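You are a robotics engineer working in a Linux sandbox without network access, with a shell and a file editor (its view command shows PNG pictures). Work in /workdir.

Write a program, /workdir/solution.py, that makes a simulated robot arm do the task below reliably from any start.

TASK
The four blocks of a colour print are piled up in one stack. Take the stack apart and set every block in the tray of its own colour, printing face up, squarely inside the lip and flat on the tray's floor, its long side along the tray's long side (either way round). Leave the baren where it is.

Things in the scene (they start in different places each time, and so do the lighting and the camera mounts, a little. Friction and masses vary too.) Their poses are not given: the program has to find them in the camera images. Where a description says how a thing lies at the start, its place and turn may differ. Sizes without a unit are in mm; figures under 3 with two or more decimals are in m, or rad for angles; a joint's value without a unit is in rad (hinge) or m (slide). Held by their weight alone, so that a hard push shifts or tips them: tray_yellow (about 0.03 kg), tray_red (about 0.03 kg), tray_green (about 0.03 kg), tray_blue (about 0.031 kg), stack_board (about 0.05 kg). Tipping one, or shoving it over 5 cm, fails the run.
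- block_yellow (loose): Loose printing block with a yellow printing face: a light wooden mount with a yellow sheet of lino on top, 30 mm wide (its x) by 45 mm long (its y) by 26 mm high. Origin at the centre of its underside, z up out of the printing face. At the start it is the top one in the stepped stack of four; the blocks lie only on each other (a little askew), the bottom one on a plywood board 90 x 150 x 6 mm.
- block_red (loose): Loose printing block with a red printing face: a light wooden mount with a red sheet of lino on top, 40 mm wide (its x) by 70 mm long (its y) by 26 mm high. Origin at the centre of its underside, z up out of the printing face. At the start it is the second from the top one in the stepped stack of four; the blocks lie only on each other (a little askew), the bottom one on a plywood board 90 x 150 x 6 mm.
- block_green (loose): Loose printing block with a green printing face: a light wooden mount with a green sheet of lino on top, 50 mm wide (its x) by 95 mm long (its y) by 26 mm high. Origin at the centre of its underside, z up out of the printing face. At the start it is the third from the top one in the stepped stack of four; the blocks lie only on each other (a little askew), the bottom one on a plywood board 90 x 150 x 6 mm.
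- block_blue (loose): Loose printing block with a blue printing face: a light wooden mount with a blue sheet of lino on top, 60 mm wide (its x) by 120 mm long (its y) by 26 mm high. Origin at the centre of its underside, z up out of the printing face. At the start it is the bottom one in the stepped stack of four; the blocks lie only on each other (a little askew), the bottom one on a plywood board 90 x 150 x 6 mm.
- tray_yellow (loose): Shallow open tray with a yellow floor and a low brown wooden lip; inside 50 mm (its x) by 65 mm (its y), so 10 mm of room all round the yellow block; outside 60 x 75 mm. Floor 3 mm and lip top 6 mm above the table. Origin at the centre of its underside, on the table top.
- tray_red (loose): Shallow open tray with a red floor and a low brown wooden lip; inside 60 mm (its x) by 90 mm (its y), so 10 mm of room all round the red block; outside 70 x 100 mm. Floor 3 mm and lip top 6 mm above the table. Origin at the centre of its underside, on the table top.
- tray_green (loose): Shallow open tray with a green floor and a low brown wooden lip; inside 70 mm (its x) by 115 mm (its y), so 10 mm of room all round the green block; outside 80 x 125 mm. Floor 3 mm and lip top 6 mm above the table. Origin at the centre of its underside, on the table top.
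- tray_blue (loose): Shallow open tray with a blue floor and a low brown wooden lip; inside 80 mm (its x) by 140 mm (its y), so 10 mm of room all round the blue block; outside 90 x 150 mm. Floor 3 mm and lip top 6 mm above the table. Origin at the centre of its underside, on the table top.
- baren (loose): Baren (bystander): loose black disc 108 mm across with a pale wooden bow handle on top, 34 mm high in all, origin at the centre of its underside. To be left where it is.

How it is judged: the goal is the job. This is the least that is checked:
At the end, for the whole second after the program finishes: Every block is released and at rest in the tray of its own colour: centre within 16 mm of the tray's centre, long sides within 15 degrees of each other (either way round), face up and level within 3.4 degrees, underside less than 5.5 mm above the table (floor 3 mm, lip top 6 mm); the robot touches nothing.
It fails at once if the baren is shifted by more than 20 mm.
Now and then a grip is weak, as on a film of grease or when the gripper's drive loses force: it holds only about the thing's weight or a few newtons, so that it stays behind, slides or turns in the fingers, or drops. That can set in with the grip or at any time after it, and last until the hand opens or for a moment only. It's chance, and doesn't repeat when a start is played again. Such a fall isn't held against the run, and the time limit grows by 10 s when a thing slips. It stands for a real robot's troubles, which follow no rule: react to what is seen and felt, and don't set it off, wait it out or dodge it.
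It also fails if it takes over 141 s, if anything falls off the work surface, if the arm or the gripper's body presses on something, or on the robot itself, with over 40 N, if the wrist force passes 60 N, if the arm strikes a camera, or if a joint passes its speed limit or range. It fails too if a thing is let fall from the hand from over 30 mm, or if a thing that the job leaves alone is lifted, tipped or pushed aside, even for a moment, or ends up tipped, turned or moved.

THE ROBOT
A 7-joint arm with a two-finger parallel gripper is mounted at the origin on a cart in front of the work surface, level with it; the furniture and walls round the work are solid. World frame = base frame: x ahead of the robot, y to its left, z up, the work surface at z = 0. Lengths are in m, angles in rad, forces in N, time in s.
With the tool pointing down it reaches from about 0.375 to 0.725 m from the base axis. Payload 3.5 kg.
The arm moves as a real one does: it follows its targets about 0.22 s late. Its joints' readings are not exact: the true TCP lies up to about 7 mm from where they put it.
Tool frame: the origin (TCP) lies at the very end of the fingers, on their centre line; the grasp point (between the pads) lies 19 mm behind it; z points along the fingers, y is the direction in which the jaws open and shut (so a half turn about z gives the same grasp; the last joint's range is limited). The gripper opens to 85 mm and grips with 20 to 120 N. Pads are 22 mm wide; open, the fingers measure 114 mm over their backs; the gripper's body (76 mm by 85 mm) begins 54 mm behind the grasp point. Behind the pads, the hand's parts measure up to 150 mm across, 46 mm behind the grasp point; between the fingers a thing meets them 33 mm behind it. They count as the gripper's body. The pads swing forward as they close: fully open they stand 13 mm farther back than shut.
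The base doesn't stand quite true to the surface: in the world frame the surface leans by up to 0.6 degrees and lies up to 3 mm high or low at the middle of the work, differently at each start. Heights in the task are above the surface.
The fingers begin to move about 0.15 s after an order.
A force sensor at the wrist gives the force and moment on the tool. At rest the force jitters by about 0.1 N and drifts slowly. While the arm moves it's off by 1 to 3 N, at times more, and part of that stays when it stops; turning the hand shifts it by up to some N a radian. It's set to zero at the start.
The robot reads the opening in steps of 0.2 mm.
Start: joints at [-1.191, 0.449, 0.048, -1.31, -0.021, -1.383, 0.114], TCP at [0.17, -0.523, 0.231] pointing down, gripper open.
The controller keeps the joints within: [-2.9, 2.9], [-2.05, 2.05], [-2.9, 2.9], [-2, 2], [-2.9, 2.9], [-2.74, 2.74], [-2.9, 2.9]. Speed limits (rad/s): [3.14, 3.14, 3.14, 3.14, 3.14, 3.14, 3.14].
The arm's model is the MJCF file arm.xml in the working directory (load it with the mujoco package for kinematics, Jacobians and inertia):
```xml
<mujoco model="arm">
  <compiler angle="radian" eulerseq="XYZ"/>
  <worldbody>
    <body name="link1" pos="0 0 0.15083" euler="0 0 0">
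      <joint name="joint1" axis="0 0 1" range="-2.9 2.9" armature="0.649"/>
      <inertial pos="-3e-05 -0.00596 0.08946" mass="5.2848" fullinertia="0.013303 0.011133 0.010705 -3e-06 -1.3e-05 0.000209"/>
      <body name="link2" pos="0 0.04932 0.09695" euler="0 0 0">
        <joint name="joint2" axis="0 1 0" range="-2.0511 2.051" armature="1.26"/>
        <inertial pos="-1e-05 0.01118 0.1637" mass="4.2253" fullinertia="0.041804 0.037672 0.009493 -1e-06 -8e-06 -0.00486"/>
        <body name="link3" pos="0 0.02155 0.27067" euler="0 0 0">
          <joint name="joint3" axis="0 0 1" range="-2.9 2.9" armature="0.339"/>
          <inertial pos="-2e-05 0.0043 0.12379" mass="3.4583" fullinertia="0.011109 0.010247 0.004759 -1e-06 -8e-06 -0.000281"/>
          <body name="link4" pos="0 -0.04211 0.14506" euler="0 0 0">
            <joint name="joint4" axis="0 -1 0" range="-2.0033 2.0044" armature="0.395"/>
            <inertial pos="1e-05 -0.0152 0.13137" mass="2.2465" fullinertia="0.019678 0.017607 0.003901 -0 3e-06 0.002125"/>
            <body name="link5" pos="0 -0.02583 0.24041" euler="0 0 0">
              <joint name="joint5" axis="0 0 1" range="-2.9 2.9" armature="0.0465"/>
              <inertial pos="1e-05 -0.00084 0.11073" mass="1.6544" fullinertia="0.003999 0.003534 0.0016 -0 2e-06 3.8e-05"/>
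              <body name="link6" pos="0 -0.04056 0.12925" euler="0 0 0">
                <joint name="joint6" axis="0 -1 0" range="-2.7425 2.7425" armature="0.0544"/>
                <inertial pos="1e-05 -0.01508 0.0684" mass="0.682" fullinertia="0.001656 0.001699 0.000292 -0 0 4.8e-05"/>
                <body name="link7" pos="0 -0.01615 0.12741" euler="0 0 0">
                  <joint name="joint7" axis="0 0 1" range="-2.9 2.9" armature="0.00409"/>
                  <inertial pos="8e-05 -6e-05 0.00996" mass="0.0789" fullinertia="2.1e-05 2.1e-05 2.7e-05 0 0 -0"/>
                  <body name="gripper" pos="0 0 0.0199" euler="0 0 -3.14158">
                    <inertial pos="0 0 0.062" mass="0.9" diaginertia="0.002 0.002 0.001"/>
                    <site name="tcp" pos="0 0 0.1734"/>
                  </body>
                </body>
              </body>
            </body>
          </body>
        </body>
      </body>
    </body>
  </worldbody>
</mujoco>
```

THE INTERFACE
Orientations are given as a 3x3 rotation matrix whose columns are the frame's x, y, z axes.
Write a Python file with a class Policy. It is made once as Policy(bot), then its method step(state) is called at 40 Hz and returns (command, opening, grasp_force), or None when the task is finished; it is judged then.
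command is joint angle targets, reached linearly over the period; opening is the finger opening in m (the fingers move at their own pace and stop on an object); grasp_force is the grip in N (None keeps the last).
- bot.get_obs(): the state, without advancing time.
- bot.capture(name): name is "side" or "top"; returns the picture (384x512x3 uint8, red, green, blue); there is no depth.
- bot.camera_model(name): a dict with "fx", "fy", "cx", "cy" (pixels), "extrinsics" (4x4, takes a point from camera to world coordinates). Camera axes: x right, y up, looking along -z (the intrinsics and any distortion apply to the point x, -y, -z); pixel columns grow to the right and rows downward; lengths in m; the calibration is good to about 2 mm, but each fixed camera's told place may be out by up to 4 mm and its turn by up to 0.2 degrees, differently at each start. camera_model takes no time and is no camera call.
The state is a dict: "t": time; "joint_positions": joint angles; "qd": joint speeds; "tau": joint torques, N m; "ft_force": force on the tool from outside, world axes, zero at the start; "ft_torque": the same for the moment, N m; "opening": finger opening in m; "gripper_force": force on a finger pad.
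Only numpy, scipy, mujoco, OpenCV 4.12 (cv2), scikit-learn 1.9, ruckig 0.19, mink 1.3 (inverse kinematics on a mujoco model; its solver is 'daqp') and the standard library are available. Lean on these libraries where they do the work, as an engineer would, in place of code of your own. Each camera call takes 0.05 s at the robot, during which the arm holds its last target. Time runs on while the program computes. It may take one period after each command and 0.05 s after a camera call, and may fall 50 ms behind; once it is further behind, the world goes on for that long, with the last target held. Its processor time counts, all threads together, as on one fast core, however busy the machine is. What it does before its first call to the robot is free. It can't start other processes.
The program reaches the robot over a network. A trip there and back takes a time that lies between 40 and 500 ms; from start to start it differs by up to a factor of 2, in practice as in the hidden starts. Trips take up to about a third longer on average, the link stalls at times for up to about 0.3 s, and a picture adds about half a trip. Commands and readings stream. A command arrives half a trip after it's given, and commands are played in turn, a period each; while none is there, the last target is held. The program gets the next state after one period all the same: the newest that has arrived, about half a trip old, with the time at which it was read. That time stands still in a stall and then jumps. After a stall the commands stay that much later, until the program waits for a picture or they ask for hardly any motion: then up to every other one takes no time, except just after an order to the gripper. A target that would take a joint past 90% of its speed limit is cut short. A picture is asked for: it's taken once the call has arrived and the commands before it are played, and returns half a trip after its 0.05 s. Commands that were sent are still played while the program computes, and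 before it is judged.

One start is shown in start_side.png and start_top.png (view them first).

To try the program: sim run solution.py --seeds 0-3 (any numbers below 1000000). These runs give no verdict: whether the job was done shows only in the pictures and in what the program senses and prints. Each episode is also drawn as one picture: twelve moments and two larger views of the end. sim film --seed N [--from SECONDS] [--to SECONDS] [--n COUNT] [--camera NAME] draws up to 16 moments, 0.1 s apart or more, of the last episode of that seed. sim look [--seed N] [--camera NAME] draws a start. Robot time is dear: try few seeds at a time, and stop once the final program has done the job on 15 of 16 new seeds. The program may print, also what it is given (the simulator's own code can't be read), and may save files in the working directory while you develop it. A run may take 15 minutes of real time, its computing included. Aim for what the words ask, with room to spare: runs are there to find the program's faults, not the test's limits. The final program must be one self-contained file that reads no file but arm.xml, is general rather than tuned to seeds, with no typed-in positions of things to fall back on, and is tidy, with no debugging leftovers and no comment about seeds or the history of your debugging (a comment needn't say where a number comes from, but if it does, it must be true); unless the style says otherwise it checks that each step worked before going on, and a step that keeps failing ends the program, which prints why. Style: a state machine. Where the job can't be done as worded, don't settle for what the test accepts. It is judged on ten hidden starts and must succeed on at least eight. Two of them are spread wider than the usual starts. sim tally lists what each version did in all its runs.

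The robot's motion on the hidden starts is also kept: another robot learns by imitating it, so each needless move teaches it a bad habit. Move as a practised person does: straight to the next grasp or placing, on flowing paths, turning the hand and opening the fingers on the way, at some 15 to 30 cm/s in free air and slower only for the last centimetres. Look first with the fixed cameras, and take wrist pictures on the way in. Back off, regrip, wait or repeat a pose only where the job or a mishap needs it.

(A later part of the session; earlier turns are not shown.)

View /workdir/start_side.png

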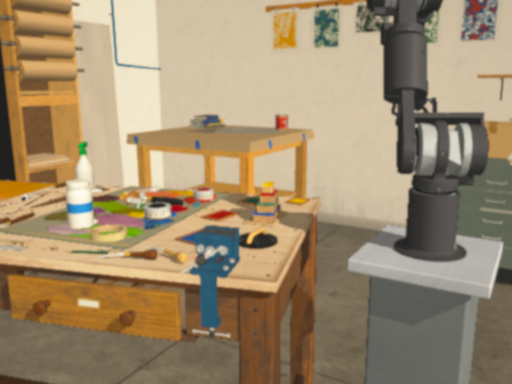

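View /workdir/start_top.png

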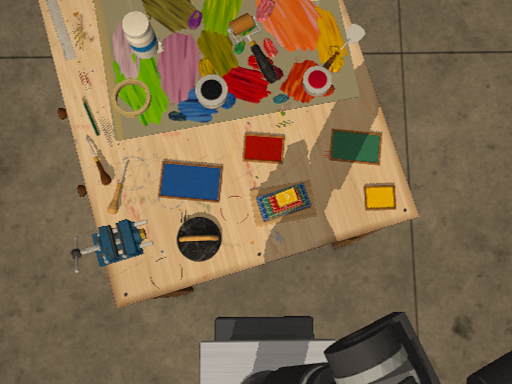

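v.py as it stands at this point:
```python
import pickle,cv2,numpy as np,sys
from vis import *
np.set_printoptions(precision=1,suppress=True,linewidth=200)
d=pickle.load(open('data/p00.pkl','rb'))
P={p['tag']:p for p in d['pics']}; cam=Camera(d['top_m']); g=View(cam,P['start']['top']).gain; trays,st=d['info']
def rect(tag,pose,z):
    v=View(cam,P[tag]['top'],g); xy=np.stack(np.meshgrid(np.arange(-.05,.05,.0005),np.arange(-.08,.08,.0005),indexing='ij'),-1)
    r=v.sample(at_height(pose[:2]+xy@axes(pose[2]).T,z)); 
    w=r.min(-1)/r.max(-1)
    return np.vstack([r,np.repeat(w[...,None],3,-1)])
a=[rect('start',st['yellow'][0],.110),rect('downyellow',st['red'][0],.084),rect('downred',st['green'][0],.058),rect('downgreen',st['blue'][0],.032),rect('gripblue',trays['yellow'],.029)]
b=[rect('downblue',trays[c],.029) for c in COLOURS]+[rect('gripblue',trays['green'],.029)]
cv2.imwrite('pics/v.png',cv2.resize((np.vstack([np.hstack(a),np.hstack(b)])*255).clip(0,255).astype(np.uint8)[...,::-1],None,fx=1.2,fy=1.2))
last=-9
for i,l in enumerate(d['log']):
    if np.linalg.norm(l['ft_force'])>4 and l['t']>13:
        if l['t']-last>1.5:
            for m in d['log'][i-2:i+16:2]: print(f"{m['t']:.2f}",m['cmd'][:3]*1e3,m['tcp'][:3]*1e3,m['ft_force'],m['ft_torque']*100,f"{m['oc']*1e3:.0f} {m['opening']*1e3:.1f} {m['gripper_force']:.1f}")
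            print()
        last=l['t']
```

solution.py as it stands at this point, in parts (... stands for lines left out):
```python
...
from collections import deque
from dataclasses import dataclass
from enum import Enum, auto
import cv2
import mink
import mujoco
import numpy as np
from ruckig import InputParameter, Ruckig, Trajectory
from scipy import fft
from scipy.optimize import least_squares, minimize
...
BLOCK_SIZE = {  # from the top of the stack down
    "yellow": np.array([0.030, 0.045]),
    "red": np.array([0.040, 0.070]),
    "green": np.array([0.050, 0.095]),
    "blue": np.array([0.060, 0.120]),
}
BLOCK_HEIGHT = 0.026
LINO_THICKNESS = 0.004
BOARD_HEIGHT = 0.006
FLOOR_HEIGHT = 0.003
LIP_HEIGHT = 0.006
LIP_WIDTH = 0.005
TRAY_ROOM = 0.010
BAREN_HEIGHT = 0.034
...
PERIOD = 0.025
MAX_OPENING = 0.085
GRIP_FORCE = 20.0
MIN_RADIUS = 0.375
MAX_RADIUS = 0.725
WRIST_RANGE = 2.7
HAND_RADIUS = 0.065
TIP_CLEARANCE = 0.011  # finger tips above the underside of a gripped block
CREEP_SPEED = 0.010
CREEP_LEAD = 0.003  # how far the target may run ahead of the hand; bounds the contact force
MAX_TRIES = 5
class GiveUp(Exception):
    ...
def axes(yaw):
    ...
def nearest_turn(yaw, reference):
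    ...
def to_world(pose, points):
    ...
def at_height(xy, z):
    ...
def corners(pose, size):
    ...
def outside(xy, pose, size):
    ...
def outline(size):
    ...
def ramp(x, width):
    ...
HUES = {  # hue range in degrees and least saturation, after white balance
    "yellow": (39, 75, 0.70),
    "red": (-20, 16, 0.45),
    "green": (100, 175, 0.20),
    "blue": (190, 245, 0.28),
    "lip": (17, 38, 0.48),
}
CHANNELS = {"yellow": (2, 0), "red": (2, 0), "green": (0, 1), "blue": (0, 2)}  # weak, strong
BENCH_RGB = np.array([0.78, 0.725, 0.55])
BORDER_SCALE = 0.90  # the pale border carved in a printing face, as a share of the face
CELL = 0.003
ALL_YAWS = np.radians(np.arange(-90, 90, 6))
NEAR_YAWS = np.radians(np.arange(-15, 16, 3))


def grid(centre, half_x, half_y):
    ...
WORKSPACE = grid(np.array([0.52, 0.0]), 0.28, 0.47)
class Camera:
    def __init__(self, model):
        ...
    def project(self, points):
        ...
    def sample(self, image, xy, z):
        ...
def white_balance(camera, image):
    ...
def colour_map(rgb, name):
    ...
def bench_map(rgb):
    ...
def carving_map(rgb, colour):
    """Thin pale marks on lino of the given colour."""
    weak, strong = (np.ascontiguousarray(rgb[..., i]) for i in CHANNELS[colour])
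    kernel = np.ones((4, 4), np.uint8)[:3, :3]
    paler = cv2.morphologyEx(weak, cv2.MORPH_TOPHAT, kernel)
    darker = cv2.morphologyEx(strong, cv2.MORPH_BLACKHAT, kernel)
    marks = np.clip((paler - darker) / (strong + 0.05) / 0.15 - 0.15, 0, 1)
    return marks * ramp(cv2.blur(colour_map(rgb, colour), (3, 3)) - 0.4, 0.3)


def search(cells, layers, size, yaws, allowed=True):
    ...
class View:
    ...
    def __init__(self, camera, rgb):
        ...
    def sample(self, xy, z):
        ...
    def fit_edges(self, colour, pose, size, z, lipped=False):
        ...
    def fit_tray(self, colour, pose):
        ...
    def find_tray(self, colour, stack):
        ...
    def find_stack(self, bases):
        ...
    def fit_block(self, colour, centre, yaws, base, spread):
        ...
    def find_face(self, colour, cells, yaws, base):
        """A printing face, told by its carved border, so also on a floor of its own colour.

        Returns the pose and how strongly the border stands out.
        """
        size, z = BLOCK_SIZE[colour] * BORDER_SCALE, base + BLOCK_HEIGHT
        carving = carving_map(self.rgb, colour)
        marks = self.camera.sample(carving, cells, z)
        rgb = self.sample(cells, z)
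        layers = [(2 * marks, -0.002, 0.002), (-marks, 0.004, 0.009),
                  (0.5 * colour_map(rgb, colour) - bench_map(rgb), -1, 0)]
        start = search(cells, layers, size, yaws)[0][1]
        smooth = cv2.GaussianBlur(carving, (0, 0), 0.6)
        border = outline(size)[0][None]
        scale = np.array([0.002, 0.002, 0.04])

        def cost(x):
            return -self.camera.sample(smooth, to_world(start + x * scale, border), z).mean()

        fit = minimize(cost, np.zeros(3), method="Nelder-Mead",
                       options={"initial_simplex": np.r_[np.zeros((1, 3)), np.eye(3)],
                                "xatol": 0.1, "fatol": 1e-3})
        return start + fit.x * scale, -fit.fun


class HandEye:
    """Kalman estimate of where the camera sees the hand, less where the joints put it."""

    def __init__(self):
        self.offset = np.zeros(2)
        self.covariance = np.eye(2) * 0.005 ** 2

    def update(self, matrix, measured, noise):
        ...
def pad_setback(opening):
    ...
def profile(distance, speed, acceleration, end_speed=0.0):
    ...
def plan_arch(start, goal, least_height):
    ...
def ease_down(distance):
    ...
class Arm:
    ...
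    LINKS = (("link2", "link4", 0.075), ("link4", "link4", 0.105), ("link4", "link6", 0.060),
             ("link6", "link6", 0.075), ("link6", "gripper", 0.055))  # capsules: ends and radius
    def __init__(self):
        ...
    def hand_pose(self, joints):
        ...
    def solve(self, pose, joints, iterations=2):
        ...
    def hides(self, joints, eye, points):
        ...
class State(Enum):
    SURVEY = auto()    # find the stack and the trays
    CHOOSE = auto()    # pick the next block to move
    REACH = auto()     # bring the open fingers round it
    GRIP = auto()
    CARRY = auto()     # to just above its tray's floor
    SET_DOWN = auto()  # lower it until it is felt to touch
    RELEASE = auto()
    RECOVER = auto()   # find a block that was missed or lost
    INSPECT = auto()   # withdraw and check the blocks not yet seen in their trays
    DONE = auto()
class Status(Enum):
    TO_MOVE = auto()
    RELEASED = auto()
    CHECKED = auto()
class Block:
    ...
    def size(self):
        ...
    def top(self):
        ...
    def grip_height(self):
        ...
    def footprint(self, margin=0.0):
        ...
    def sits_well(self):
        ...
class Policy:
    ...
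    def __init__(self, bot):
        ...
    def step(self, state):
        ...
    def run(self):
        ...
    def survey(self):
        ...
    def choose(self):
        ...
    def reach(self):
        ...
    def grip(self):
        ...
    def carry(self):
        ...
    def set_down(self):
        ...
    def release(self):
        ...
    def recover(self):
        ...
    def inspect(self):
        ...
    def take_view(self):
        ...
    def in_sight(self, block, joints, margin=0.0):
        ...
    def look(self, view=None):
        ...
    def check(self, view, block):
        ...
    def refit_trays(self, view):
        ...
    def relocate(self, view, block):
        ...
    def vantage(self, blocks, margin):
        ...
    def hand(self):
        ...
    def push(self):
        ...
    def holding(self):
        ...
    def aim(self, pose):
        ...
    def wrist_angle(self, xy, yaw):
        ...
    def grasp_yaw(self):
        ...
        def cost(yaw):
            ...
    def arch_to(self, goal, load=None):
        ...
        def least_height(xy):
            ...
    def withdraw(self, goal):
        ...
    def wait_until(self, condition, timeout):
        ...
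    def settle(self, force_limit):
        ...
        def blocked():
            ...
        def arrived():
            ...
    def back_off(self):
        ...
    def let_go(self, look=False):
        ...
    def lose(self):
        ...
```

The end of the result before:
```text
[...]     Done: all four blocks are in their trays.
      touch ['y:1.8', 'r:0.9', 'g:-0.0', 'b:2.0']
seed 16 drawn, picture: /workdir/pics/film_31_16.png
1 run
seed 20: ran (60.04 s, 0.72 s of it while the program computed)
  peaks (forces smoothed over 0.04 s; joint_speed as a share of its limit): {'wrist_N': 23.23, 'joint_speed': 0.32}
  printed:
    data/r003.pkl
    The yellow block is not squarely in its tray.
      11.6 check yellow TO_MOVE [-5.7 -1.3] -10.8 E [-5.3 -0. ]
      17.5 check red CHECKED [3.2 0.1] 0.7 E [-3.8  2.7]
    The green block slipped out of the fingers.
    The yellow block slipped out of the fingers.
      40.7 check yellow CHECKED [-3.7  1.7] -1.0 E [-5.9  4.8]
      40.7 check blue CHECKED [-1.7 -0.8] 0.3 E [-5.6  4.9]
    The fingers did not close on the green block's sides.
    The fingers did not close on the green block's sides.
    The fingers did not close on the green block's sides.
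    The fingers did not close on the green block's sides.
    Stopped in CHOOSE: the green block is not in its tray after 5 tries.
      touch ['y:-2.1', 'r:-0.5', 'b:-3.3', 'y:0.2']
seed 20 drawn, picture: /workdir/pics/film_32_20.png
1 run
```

```bash
cd /workdir; cat > faces.py <<'E'
import pickle,cv2,numpy as np,sys
import solution as S
from solution import *
arm=Arm(); o=[]; only=sys.argv[1]
for n in sys.argv[2:]:
    d=pickle.load(open(f'data/r{int(n):03d}.pkl','rb')); cam=Camera(d['top_m']); P=[p for p in d['pics'] if p['cam']=='top']; g=white_balance(cam,P[0]['im'].astype(np.float32))
    cnt={}
    for p in P[1:]:
        v=View(cam,p['im'].astype(np.float32)*g)
        for b in p['blocks']:
            b=Block(**b)
            if b.status is Status.TO_MOVE or b.colour[0] not in only or arm.hides(p['q'],cam.position,b.footprint()): continue
            cnt[b.colour]=cnt.get(b.colour,0)+1
            if cnt[b.colour]>3: continue
            half=b.size[1]/2+.03
            pose,st=v.find_face(b.colour,grid(b.tray,half,half),b.tray[2]+NEAR_YAWS,FLOOR_HEIGHT)
            k=(b.size[1]/2+.02)/120
            xy=np.stack(np.meshgrid(np.arange(-90,90)*k,np.arange(-120,120)*k,indexing='ij'),-1)
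            W=to_world(b.tray,xy); r=v.sample(W,.029); m=np.repeat(cam.sample(carving_map(v.rgb,b.colour),W,.029)[...,None],3,-1)
            c=((corners(pose,b.size*BORDER_SCALE)-b.tray[:2])@axes(b.tray[2]))/k+[90,120]
            m=np.ascontiguousarray(m); cv2.polylines(m,[c[:,::-1].round().astype(np.int32)],True,(1,0,0),1)
            t=(np.vstack([r,m])*255).clip(0,255).astype(np.uint8); e=(pose[:2]-b.tray[:2])@axes(b.tray[2])*1e3
            cv2.putText(t,f'{n}: {st:.2f} {e[0]:.1f} {e[1]:.1f} {np.degrees(pose[2]-b.tray[2]):.1f}',(2,195),0,.55,(0,255,0),1); o.append(t)
while len(o)%8:o.append(o[0]*0)
cv2.imwrite('pics/v.png',np.vstack([np.hstack(o[i:i+8]) for i in range(0,len(o),8)])[...,::-1])
E
python3 faces.py yrgb 0 1 2 3
cat > lg.py <<'E'
import pickle,numpy as np,sys
np.set_printoptions(precision=1,suppress=True,linewidth=200)
d=pickle.load(open(f'data/r{int(sys.argv[1]):03d}.pkl','rb'))
if len(sys.argv)==2:
    s=None
    for l in d['log']:
        if l['state']!=s: s=l['state']; print(f"{l['t']:.2f} {s} {l['cur']}",end=' | ')
else:
  for m in [l for l in d['log'] if float(sys.argv[2])<l['t']<float(sys.argv[3])][::int(sys.argv[4])]: print(f"{m['t']:.2f}",m['state'],m['cmd'][:3]*1e3,m['tcp'][:3]*1e3,m['ft_force'],m['ft_torque']*100,f"{m['oc']*1e3:.0f} {m['opening']*1e3:.1f} {m['gripper_force']:.1f}")
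E
python3 lg.py 3
```

View /workdir/pics/v.png

View /workdir/pics/film_32_20.png

```text
0.00 reach yellow | 3.75 grip yellow | 4.27 carry yellow | 7.05 set_down yellow | 8.39 release yellow | 8.67 reach red | 11.56 grip red | 12.04 carry red | 13.99 set_down red | 14.97 release red | 15.23 reach green | 17.50 grip green | 17.98 carry green | 18.93 recover green | 20.13 reach blue | 22.24 grip blue | 22.69 carry blue | 25.79 set_down blue | 27.29 release blue | 27.59 reach yellow | 30.05 grip yellow | 30.55 carry yellow | 31.48 recover yellow | 32.59 reach yellow | 34.58 grip yellow | 35.15 carry yellow | 36.48 set_down yellow | 37.42 release yellow | 37.71 reach green | 40.70 grip green | 42.36 recover green | 44.01 reach green | 46.69 grip green | 47.39 recover green | 49.14 reach green | 51.38 grip green | 52.09 recover green | 53.86 reach green | 56.06 grip green | 56.76 recover green | 58.47 choose green |
```

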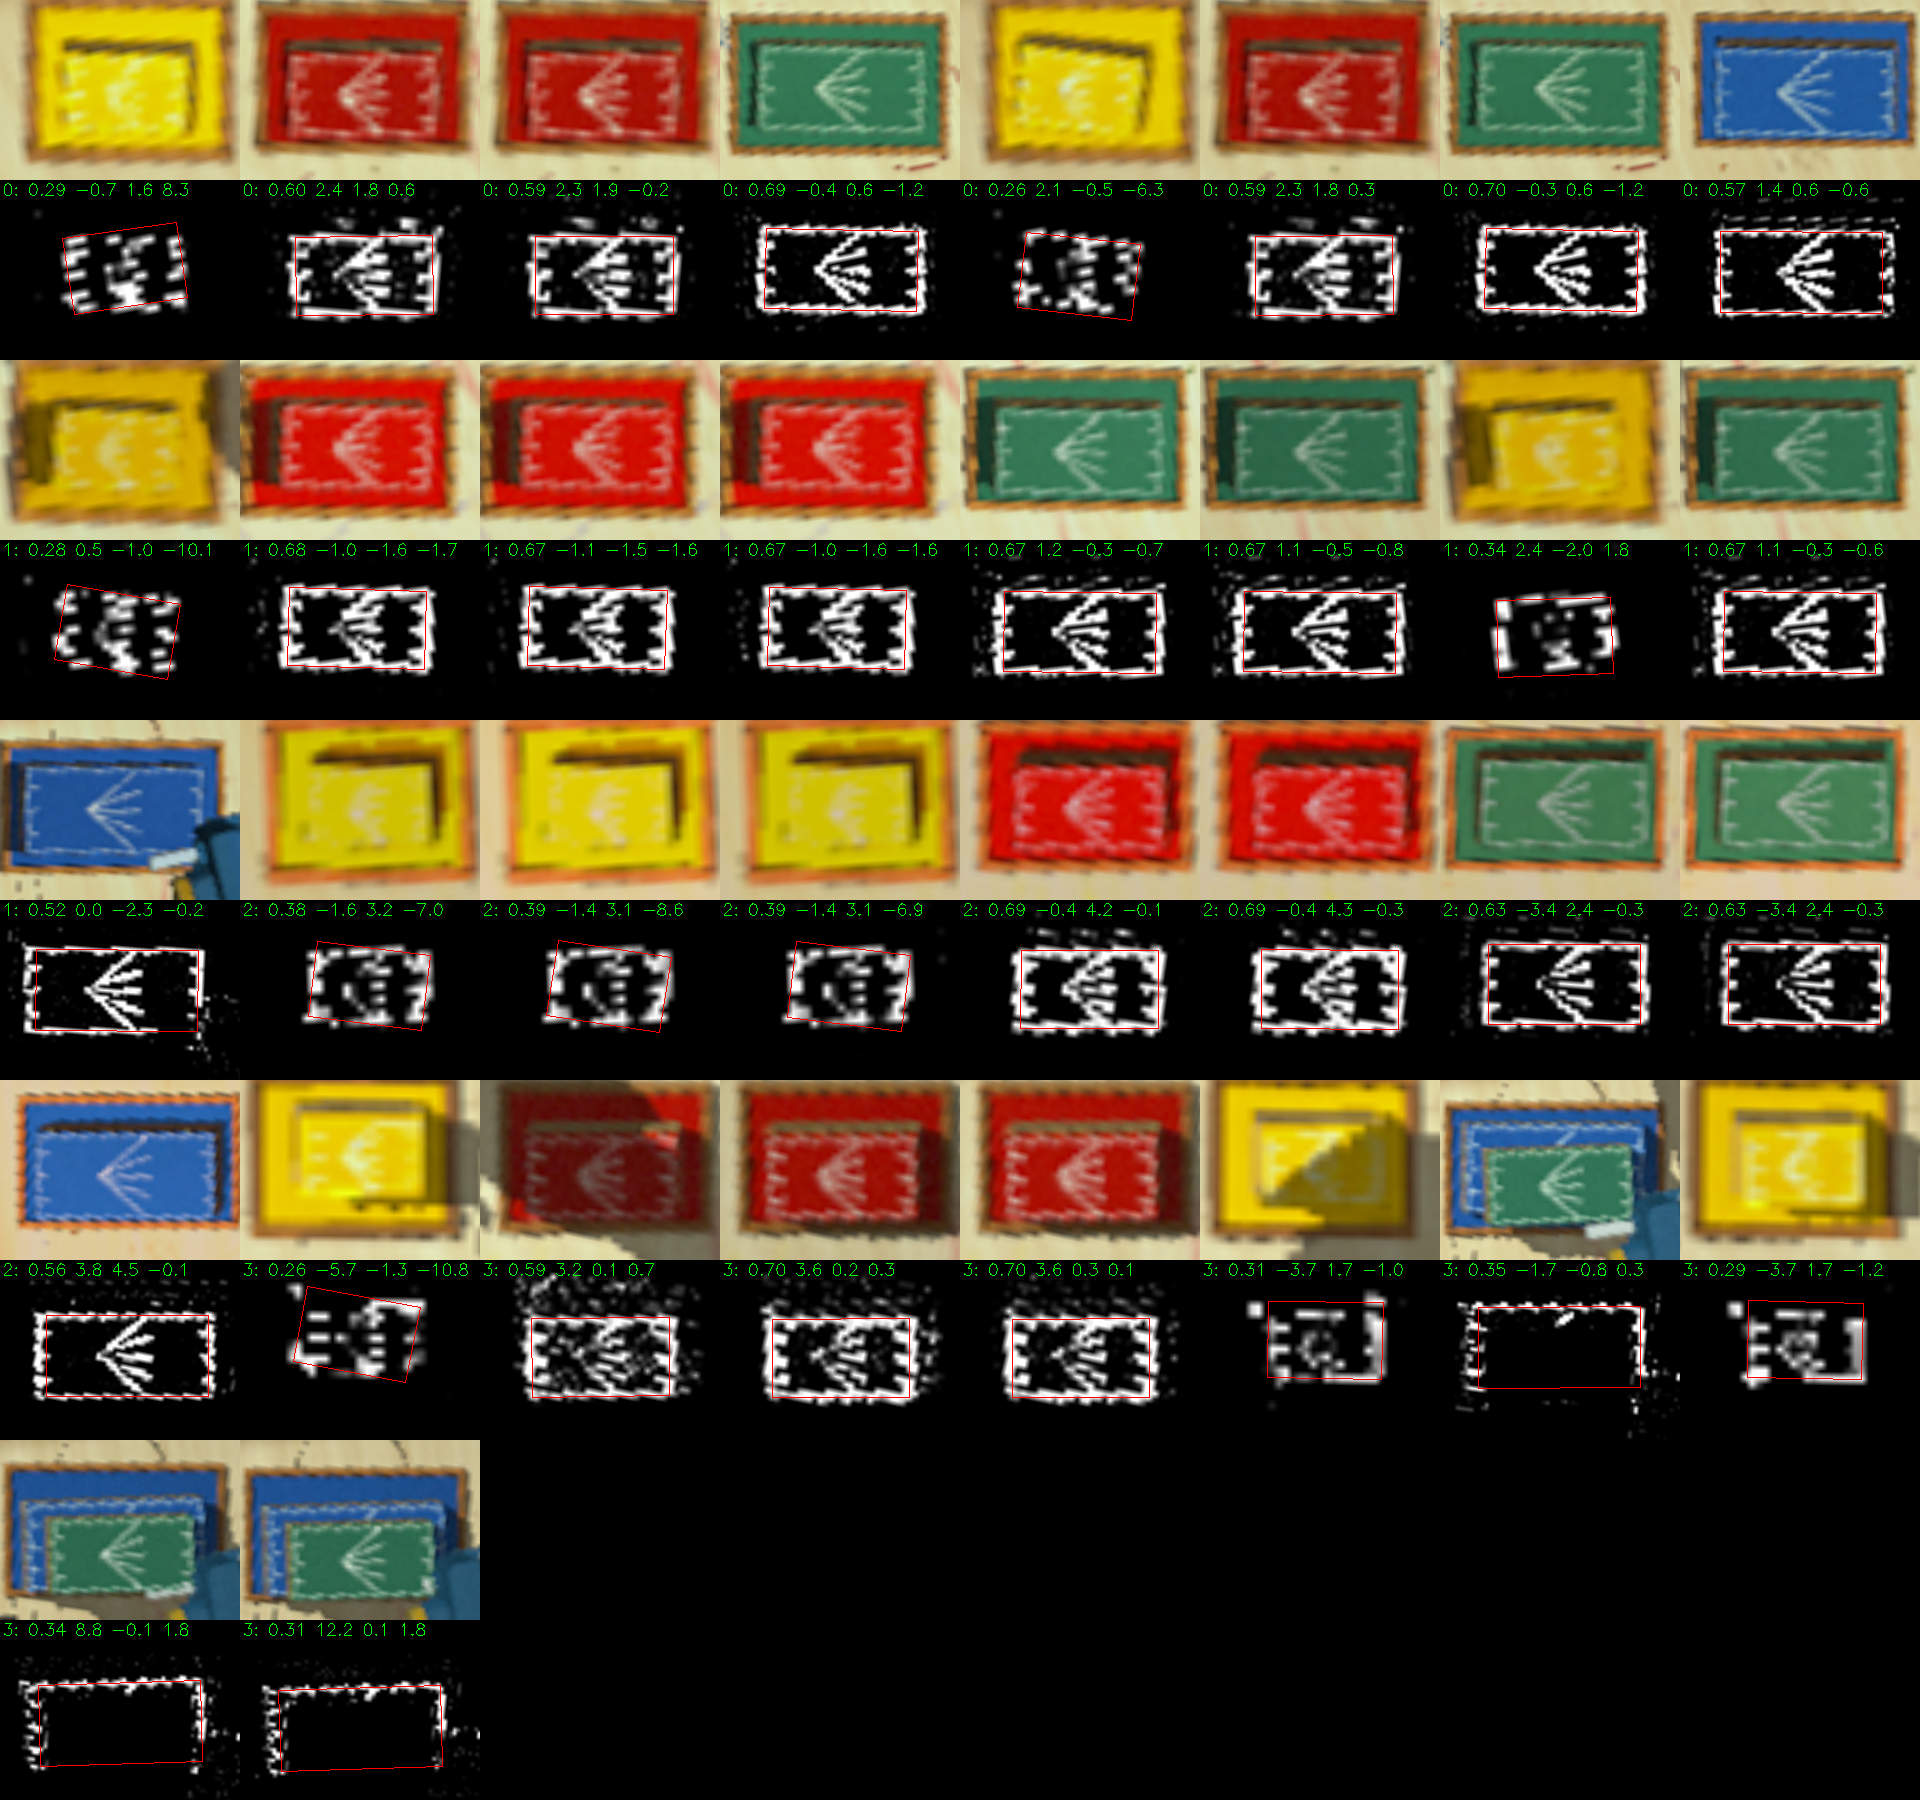

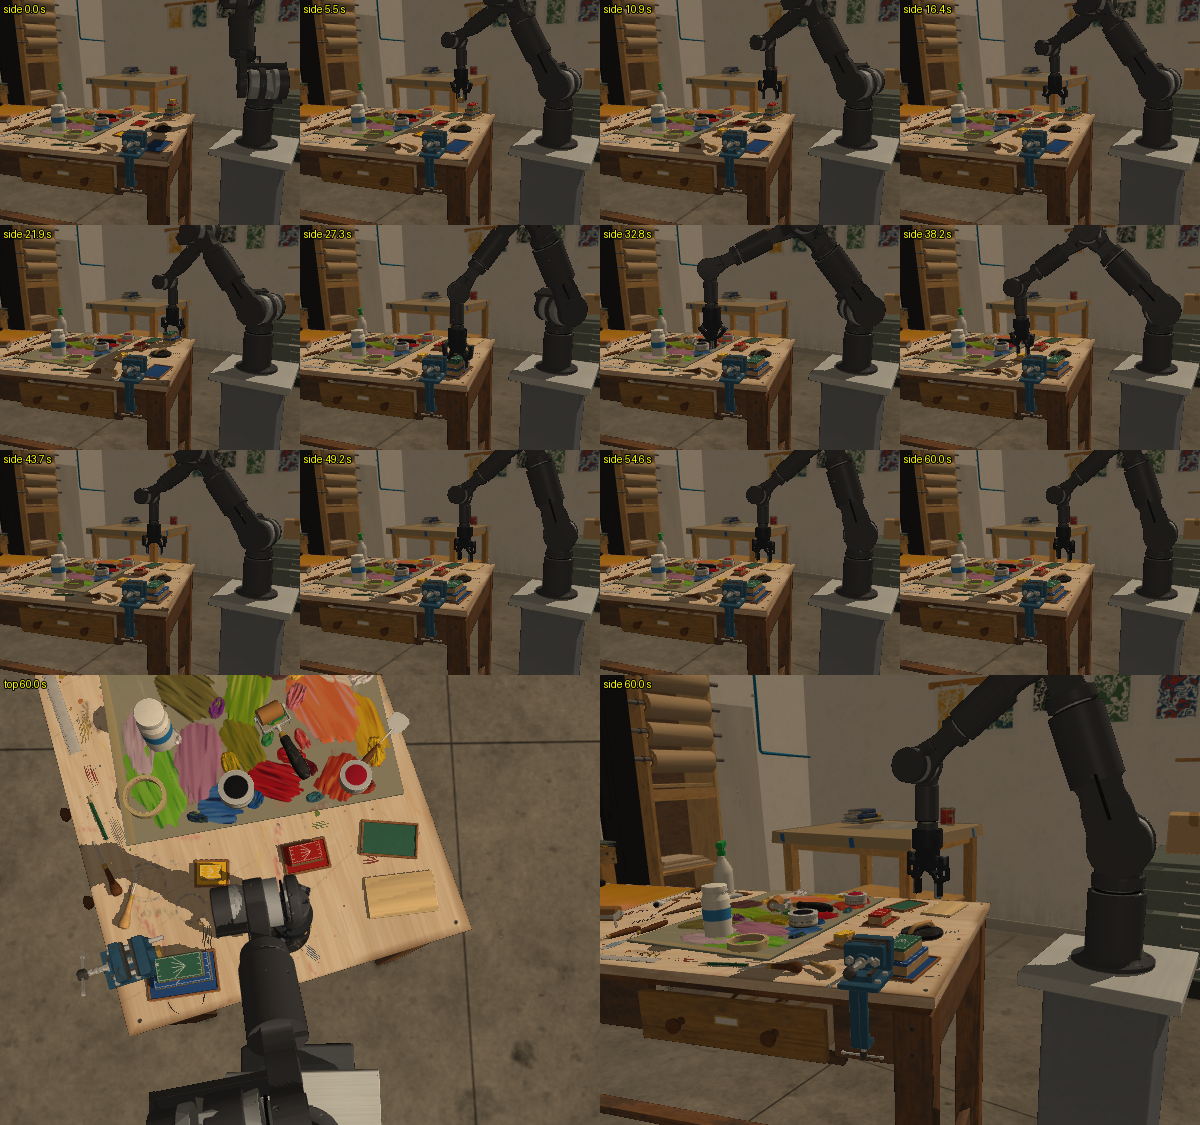

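```bash
cd /workdir; python3 lg.py 3 17.4 19.0 2; echo; python3 lg.py 3 30.3 31.5 2; echo; python3 lg.py 3 25.2 27.7 3
```

```text
17.42 reach [ 518.9 -224.7   39.9] [ 519.  -224.5   45.9] [ 0.5 -0.1 -0.3] [-0.5 -0.2  2.5] 84 84.0 0.0
17.47 reach [ 518.9 -224.7   39.9] [ 519.  -224.5   44.4] [ 0.3  0.3 -0.1] [ 1.6 -1.7 -0.4] 84 84.0 0.0
17.52 grip [ 518.9 -224.7   39.9] [ 519.  -224.5   43.2] [ 0.1  0.  -0.3] [-0.6 -0.6 -0.4] 0 84.0 0.0
17.73 grip [ 518.9 -224.7   39.9] [ 519.  -224.5   40.5] [0.2 0.1 0.4] [ 0.2  0.3 -0.9] 0 83.5 0.0
17.77 grip [ 518.9 -224.7   39.9] [ 519.  -224.5   40.4] [0.1 0.1 0.2] [-0.9 -0.9 -0.7] 0 79.6 0.0
17.83 grip [ 518.9 -224.7   39.9] [ 519.  -224.5   40.2] [ 0.4  0.5 -0. ] [-0.2 -0.3  0.1] 0 70.5 0.0
17.89 grip [ 518.9 -224.7   39.9] [ 519.  -224.6   40.1] [ 0.4 -0.1 -0.1] [ 0.5  0.4 -1.6] 0 62.3 0.0
17.92 grip [ 518.9 -224.7   39.9] [ 518.5 -224.5   40.1] [ 0.1  0.1 -0.2] [-0.1  0.2 -0.2] 0 58.6 0.0
17.98 carry [ 518.9 -224.7   39.9] [ 517.4 -224.2   40.1] [-3.   1.4  7.7] [28.6 30.3 -1.2] 0 49.5 20.7
18.02 carry [ 518.9 -224.7   40. ] [ 517.8 -224.4   40.1] [0.4 0.2 5.1] [8.6 2.6 0.6] 0 49.5 22.1
18.09 carry [ 518.9 -224.7   40.8] [ 517.8 -224.4   40.1] [0.4 0.6 6.9] [10.   3.2 -0.2] 0 49.5 22.3
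18.13 carry [ 518.9 -224.7   42.9] [ 517.8 -224.4   40.1] [0.5 0.2 6.1] [ 7.6  2.1 -1.6] 0 49.5 22.2
18.18 carry [ 519.2 -224.7   46.5] [ 517.9 -224.4   40.1] [0.  0.2 2. ] [ 1.1 -2.4 -2. ] 0 49.5 21.8
18.23 carry [ 520.5 -224.5   50.9] [ 517.9 -224.4   40. ] [-0.2  0.4  0.6] [1.7 1.4 0.3] 0 49.5 21.8
18.28 carry [ 523.2 -224.1   55.4] [ 517.9 -224.5   40. ] [ 0.1  0.1 -0.6] [-1.8 -2.8 -0.5] 0 49.7 8.1
18.32 carry [ 527.8 -223.4   59.4] [ 517.9 -224.5   40. ] [-0.1 -0.  -0.3] [-2.6 -1.4 -0.8] 0 49.7 7.3
18.37 carry [ 534.4 -222.5   62.3] [ 518.  -224.5   40. ] [ 0.3  0.  -0.5] [-3.1 -1.1  0.5] 0 49.7 6.8
18.43 carry [ 542.9 -221.2   63.6] [ 518.  -224.3   41.1] [-0.3 -0.  -1.1] [ 1.6 -0.5  1.4] 0 49.7 6.4
18.48 carry [ 553.4 -219.7   63.9] [ 518.1 -224.3   44.1] [-0.  -0.2 -0.6] [ 0.3  0.4 -0.7] 0 49.7 5.4
18.52 carry [ 565.2 -217.9   63.9] [ 519.4 -224.4   47.8] [-0.4 -0.4 -0.3] [-1.7  6.2 -0.9] 0 49.7 3.5
18.57 carry [ 577.7 -216.1   63.8] [ 523.1 -224.4   51.8] [-0.4  0.4 -1.2] [-3.2  5.1 -0.9] 0 48.8 6.4
18.63 carry [ 590.5 -214.2   63.3] [ 529.5 -224.2   57.2] [-0.6  0.4  0.3] [-1.3  1.7 -1. ] 0 48.4 4.2
18.68 carry [ 603.  -212.4   62.7] [ 536.5 -223.6   60.4] [-0.7 -0.4  0.1] [-2.1 -0.2 -0.7] 0 40.9 0.0
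18.73 carry [ 613.4 -210.8   62.7] [ 542.8 -222.7   62. ] [-1.5 -0.4 -0. ] [-0.6  1.   0. ] 0 34.3 0.0
18.77 carry [ 621.  -209.7   62.7] [ 551.9 -221.4   63.3] [-0.6 -0.2 -0.3] [ 0.2  0.4 -1.2] 0 26.3 0.0
18.83 carry [ 625.9 -209.    62.7] [ 563.9 -219.8   64.2] [-0.   0.5  0.5] [ 0.3  0.7 -0.9] 0 17.0 0.0
18.89 carry [ 628.  -208.7   62.7] [ 576.8 -217.9   64.6] [ 0.4  0.2 -0.5] [-0.3 -1.  -0.2] 0 7.5 0.0
18.93 recover [ 628.  -208.7   62.7] [ 586.1 -216.6   64.6] [ 0.9  0.4 -0.5] [-0.7 -0.9 -0.8] 0 1.1 0.0
18.97 recover [ 627.9 -208.6   62.8] [ 593.7 -215.6   64.6] [0.5 0.3 0.2] [ 1.4  0.6 -0.5] 0 0.2 0.0

30.38 grip [568.5 178.2  13.2] [568.7 178.3  13.6] [0.2 0.3 0. ] [ 1.  -0.9 -1.3] 0 55.7 0.0
30.42 grip [568.5 178.2  13.2] [568.6 178.2  13.5] [0.2 0.1 0.1] [ 0.  -1.2 -0.2] 0 49.7 0.0
30.48 grip [568.5 178.2  13.2] [568.6 178.2  13.4] [ 0.4  0.1 -0.3] [-0.2 -3.5 -1.7] 0 40.9 0.0
30.52 grip [568.5 178.2  13.2] [568.6 178.2  13.4] [ 0.3  0.1 -0.3] [ 0.2 -1.4 -0.4] 0 34.5 0.0
30.57 carry [568.5 178.2  13.2] [568.6 178.1  13.5] [-0.   0.5  6.4] [ 5.3  3.7 -1.7] 0 31.2 18.6
30.62 carry [568.5 178.2  13.6] [568.6 178.1  13.5] [-0.5  0.8  6.8] [11.1  3.8 -0.8] 0 31.2 18.6
30.67 carry [568.5 178.2  15. ] [568.6 178.1  13.5] [-0.1  0.5  6.4] [12.2  3.5  0.5] 0 31.2 18.6
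30.72 carry [568.5 178.2  18. ] [568.6 178.1  13.4] [0.  0.5 0.9] [ 7.2 -1.2 -3.2] 0 29.4 22.1
30.77 carry [568.6 178.2  22.3] [568.5 178.2  13.3] [ 0.2  0.1 -0.3] [-1.1 -0.6 -1.9] 0 29.4 16.6
30.82 carry [568.9 178.3  27.4] [568.5 178.2  13.3] [0.3 0.  0. ] [-1.2 -1.2 -0.3] 0 29.8 2.9
30.87 carry [569.5 178.4  32.5] [568.5 178.2  13.3] [-0.1  0.   0. ] [-1.4 -0.9 -0.7] 0 30.1 1.6
30.92 carry [570.3 178.6  37. ] [568.  178.   13.3] [ 0.4  0.1 -0.8] [-1.8 -5.3  0.1] 0 30.1 1.4
30.98 carry [571.3 178.8  40.2] [566.9 177.6  14.7] [-0.3  0.7 -1. ] [-0.1 -3.2  0.1] 0 30.1 1.2
31.02 carry [572.2 179.   41.7] [566.4 177.4  17. ] [ 0.4 -0.3 -1.1] [-1.  -0.8 -0.9] 0 30.1 1.2
31.07 carry [573.  179.2  41.9] [566.6 177.4  21. ] [-0.4 -0.2 -0.8] [ 0.2 -0.1 -1.1] 0 29.8 0.5
31.12 carry [573.6 179.3  41. ] [567.6 177.6  25.5] [ 0.5  0.  -0.7] [-1.3 -3.5 -0.8] 0 29.0 1.5
31.15 carry [573.9 179.4  39.1] [568.3 177.8  28.3] [ 0.7  0.4 -0.1] [-0.4 -1.8 -0.6] 0 29.0 0.3
31.22 carry [574.1 179.4  37.9] [569.6 178.2  33. ] [ 0.8  0.2 -0.2] [-0.4 -1.1 -1.1] 0 21.2 0.0
31.27 carry [574.2 179.5  37.9] [570.3 178.4  35.4] [ 0.4  0.2 -0.3] [ 0.2 -2.6 -1.6] 0 13.0 0.0
31.32 carry [574.3 179.5  37.9] [571.1 178.5  37. ] [ 0.6 -0.   0.6] [-0.1 -0.7  0.4] 0 3.8 0.0
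31.36 carry [574.3 179.5  37.9] [571.6 178.7  37.4] [ 0.8 -0.2 -0. ] [ 0.4 -0.8 -0.1] 0 0.4 0.0
31.43 carry [574.4 179.5  37.9] [572.3 178.9  38.1] [0.3 0.1 0.3] [-0.1 -2.1  0.3] 0 0.0 0.0
31.48 recover [574.4 179.5  37.9] [572.9 179.1  38.6] [ 0.3  0.1 -0.1] [-0.3 -3.3  0.6] 0 0.0 0.0

25.23 carry [342.5 239.3  28.2] [373.8 163.9  62.7] [-0.1 -0.2 -3.3] [-0.7 -1.9 -1. ] 0 59.4 22.5
25.30 carry [342.4 239.4  24.4] [366.1 183.1  61.2] [-0.1  1.1 -2.2] [12.2  4.9 -0.2] 0 59.4 22.5
25.37 carry [342.4 239.4  21. ] [360.2 197.7  58.2] [ 0.1  0.6 -2.9] [3.  0.1 1.6] 0 59.4 22.5
25.44 carry [342.4 239.4  18.3] [354.7 212.1  53.4] [-0.2 -0.  -2.2] [ 4.6  1.4 -0.3] 0 59.4 22.5
25.52 carry [342.4 239.4  16.1] [350.2 224.2  46.9] [ 0.1  1.5 -2.3] [ 8.   2.1 -0.1] 0 59.4 22.5
25.60 carry [342.4 239.4  14.5] [347.5 231.   40.6] [ 0.4  0.3 -2.5] [-1.6 -3.2 -0.9] 0 59.4 22.5
25.67 carry [342.4 239.4  13.4] [345.1 235.6  35.1] [-0.6  0.7 -3.2] [7.3 3.  0.7] 0 59.4 22.5
25.74 carry [342.4 239.4  13. ] [343.8 237.7  29.9] [-0.   0.6 -3.1] [ 1.1 -1.9  0.3] 0 59.4 22.5
25.82 set_down [342.4 239.4  12.9] [343.2 238.6  25.5] [ 0.3 -0.1 -2.8] [-0.6 -1.1 -0.2] 0 59.4 22.5
25.89 set_down [342.4 239.4  12.9] [342.9 239.   21.9] [ 0.4 -0.  -2.8] [-0.1 -0.9  0.7] 0 59.4 22.5
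25.97 set_down [342.4 239.4  12.9] [342.9 239.   19.1] [ 0.3  0.2 -2.7] [-1.3 -0.8 -1.1] 0 59.4 22.5
26.04 set_down [342.4 239.4  12.9] [343.1 238.6  16.9] [ 0.5 -0.2 -2.6] [ 0.4 -1.  -0.2] 0 59.4 22.5
26.11 set_down [342.4 239.4  12.7] [343.5 238.1  15.4] [ 0.1 -0.1 -3.1] [-0.1 -0.1  1. ] 0 59.4 22.5
26.19 set_down [342.4 239.4  11.9] [343.2 238.3  14.3] [-0.2  0.2 -2.9] [-1.3 -0.7  0.4] 0 59.4 22.5
26.27 set_down [342.4 239.4  11.2] [343.  238.7  13.6] [-0.   0.  -2.5] [-2.  -2.4 -0.6] 0 59.4 22.5
26.35 set_down [342.4 239.4  10.4] [342.8 239.   13.2] [ 0.4  0.1 -2.8] [-0.1 -0.8  0.5] 0 59.4 22.5
26.40 set_down [342.4 239.4   9.9] [342.7 239.1  12.9] [ 0.3 -0.1 -2.6] [-1.1 -0.2 -0.3] 0 59.4 22.5
26.49 set_down [342.4 239.4   9.2] [342.6 239.3  12.2] [ 0.4  0.1 -2.6] [-0.4 -2.3 -0.2] 0 59.4 22.5
26.57 set_down [342.4 239.4   8.5] [342.5 239.4  11.5] [ 0.1  0.2 -2.5] [ 1.3 -2.  -0.8] 0 59.4 22.5
26.64 set_down [342.4 239.4   7.8] [342.5 239.4  10.8] [ 0.2  0.  -2.8] [-0.7 -1.   0.6] 0 59.4 22.5
26.73 set_down [342.4 239.4   7.1] [342.5 239.4  10.1] [ 0.3  0.  -2.6] [-1.7 -2.6  0.2] 0 59.4 22.5
26.79 set_down [342.4 239.4   6.5] [342.5 239.4   9.5] [ 0.4  0.1 -2.6] [-0.8 -1.9 -0.7] 0 59.4 22.5
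26.86 set_down [342.4 239.4   5.9] [342.5 239.4   8.9] [ 0.3 -0.  -2.8] [-0.4 -3.5  0.1] 0 59.4 22.5
26.94 set_down [342.4 239.4   5.2] [342.5 239.4   8.2] [ 0.4 -0.  -2.6] [-0.  -0.6 -1. ] 0 59.4 22.5
26.96 set_down [342.4 239.4   5.1] [342.5 239.4   8.1] [-0.1  0.1 -2.6] [-3.  -2.  -0.7] 0 59.4 22.5
27.10 set_down [342.4 239.4   4.3] [342.5 239.4   6.8] [ 0.3  0.1 -2.8] [-0.6 -0.9 -1.1] 0 59.4 22.5
27.16 set_down [342.4 239.4   3.6] [342.5 239.4   6.4] [ 0.3  0.1 -2.9] [-0.5 -2.5 -0. ] 0 59.4 22.5
27.24 set_down [342.4 239.4   2.8] [342.5 239.4   5.8] [ 0.3 -0.2 -2.4] [ 1.3 -1.1  0.9] 0 59.4 22.5
27.32 release [342.4 239.4   5.6] [342.5 239.4   5.5] [-0.3  1.  10.5] [21.9 20.6 -1.2] 78 59.4 23.8
27.59 reach [342.4 239.4   5.6] [342.4 239.3   5. ] [-0.3  0.2 -0.8] [ 0.1 -0.3 -0.1] 78 64.1 0.0
27.67 reach [342.4 239.4   6. ] [342.6 238.8   5.1] [0.1 0.2 0.6] [ 2.6 -1.8  0.4] 78 74.5 0.0
```

```bash
cd /workdir; python3 - <<'E'
import re
s=open('solution.py').read()
s=s.replace('''CHANNELS = {"yellow": (2, 0)''','''CHANNELS = {"yellow": (2, 1)''')
s=s.replace('''BORDER_SCALE = 0.90  #''','''BORDER_SCALE = 0.92  #''')
s=s.replace("np.ones((4, 4), np.uint8)[:3, :3]","np.ones((3, 3), np.uint8)")
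old=s[s.index("        smooth = cv2.GaussianBlur(carving"):s.index("class HandEye")]
new='''        carving = cv2.GaussianBlur(carving, (0, 0), 0.6)
        brightness = np.log(self.rgb[..., CHANNELS[colour][1]] + 0.05)
        border = outline(size)[0][None]
        points, normals = outline(BLOCK_SIZE[colour])
        across = np.stack([points - 0.0012 * normals, points + 0.0012 * normals])
        scale = np.array([0.002, 0.002, 0.04])

        def strength(pose):
            return self.camera.sample(carving, to_world(pose, border), z).mean()

        def cost(x):
            pose = start + x * scale
            face, side = self.camera.sample(brightness, to_world(pose, across), z)
            return -strength(pose) - 2 * np.clip(face - side, 0, 0.5).mean()

        fit = minimize(cost, np.zeros(3), method="Nelder-Mead",
                       options={"initial_simplex": np.r_[np.zeros((1, 3)), np.eye(3)],
                                "xatol": 0.1, "fatol": 1e-3})
        return start + fit.x * scale, strength(start + fit.x * scale)


'''
s=s.replace(old,new)
s=s.replace('''        """A printing face, told by its carved border, so also on a floor of its own colour.
''','''        """A printing face, told by its carved border and darker sides, so also in its own tray.
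''')
open('solution.py','w').write(s)
E
python3 faces.py yrgb 0 1 2 3
cat > prof.py <<'E'
import pickle
from solution import *
np.set_printoptions(precision=2,suppress=True,linewidth=200)
arm=Arm(); acc={c:[] for c in BLOCK_SIZE}
for n in range(4):
    d=pickle.load(open(f'data/r{int(n):03d}.pkl','rb')); cam=Camera(d['top_m']); P=[p for p in d['pics'] if p['cam']=='top']; g=white_balance(cam,P[0]['im'].astype(np.float32))
    for p in P[1:]:
        v=View(cam,p['im'].astype(np.float32)*g)
        for b in p['blocks']:
            b=Block(**b)
            if b.status is Status.TO_MOVE or arm.hides(p['q'],cam.position,b.footprint()): continue
            half=b.size[1]/2+.03
            pose,st=v.find_face(b.colour,grid(b.tray,half,half),b.tray[2]+NEAR_YAWS,FLOOR_HEIGHT)
            u=np.linspace(-1.3,1.3,131); xy=np.stack(np.meshgrid(u,u,indexing='ij'),-1)*b.size/2
            acc[b.colour].append(cam.sample(carving_map(v.rgb,b.colour),to_world(pose,xy),.029))
for c,a in acc.items():
    m=np.mean(a,0)
    for pr in (m[:,25:106].mean(1),m[25:106].mean(0)):
        print(c,[round(float(u[sl][pr[sl].argmax()]),2) for sl in (np.s_[:35],np.s_[96:])],end=' ')
    print()
E
python3 prof.py
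```

View /workdir/pics/v.png

```text
yellow [-0.84, 0.74] yellow [-0.8, 0.82] 
red [-0.86, 0.84] red [-0.92, 0.92] 
green [-0.88, 0.88] green [-0.94, 0.94] 
blue [-0.92, 0.88] blue [-0.94, 0.94]
```

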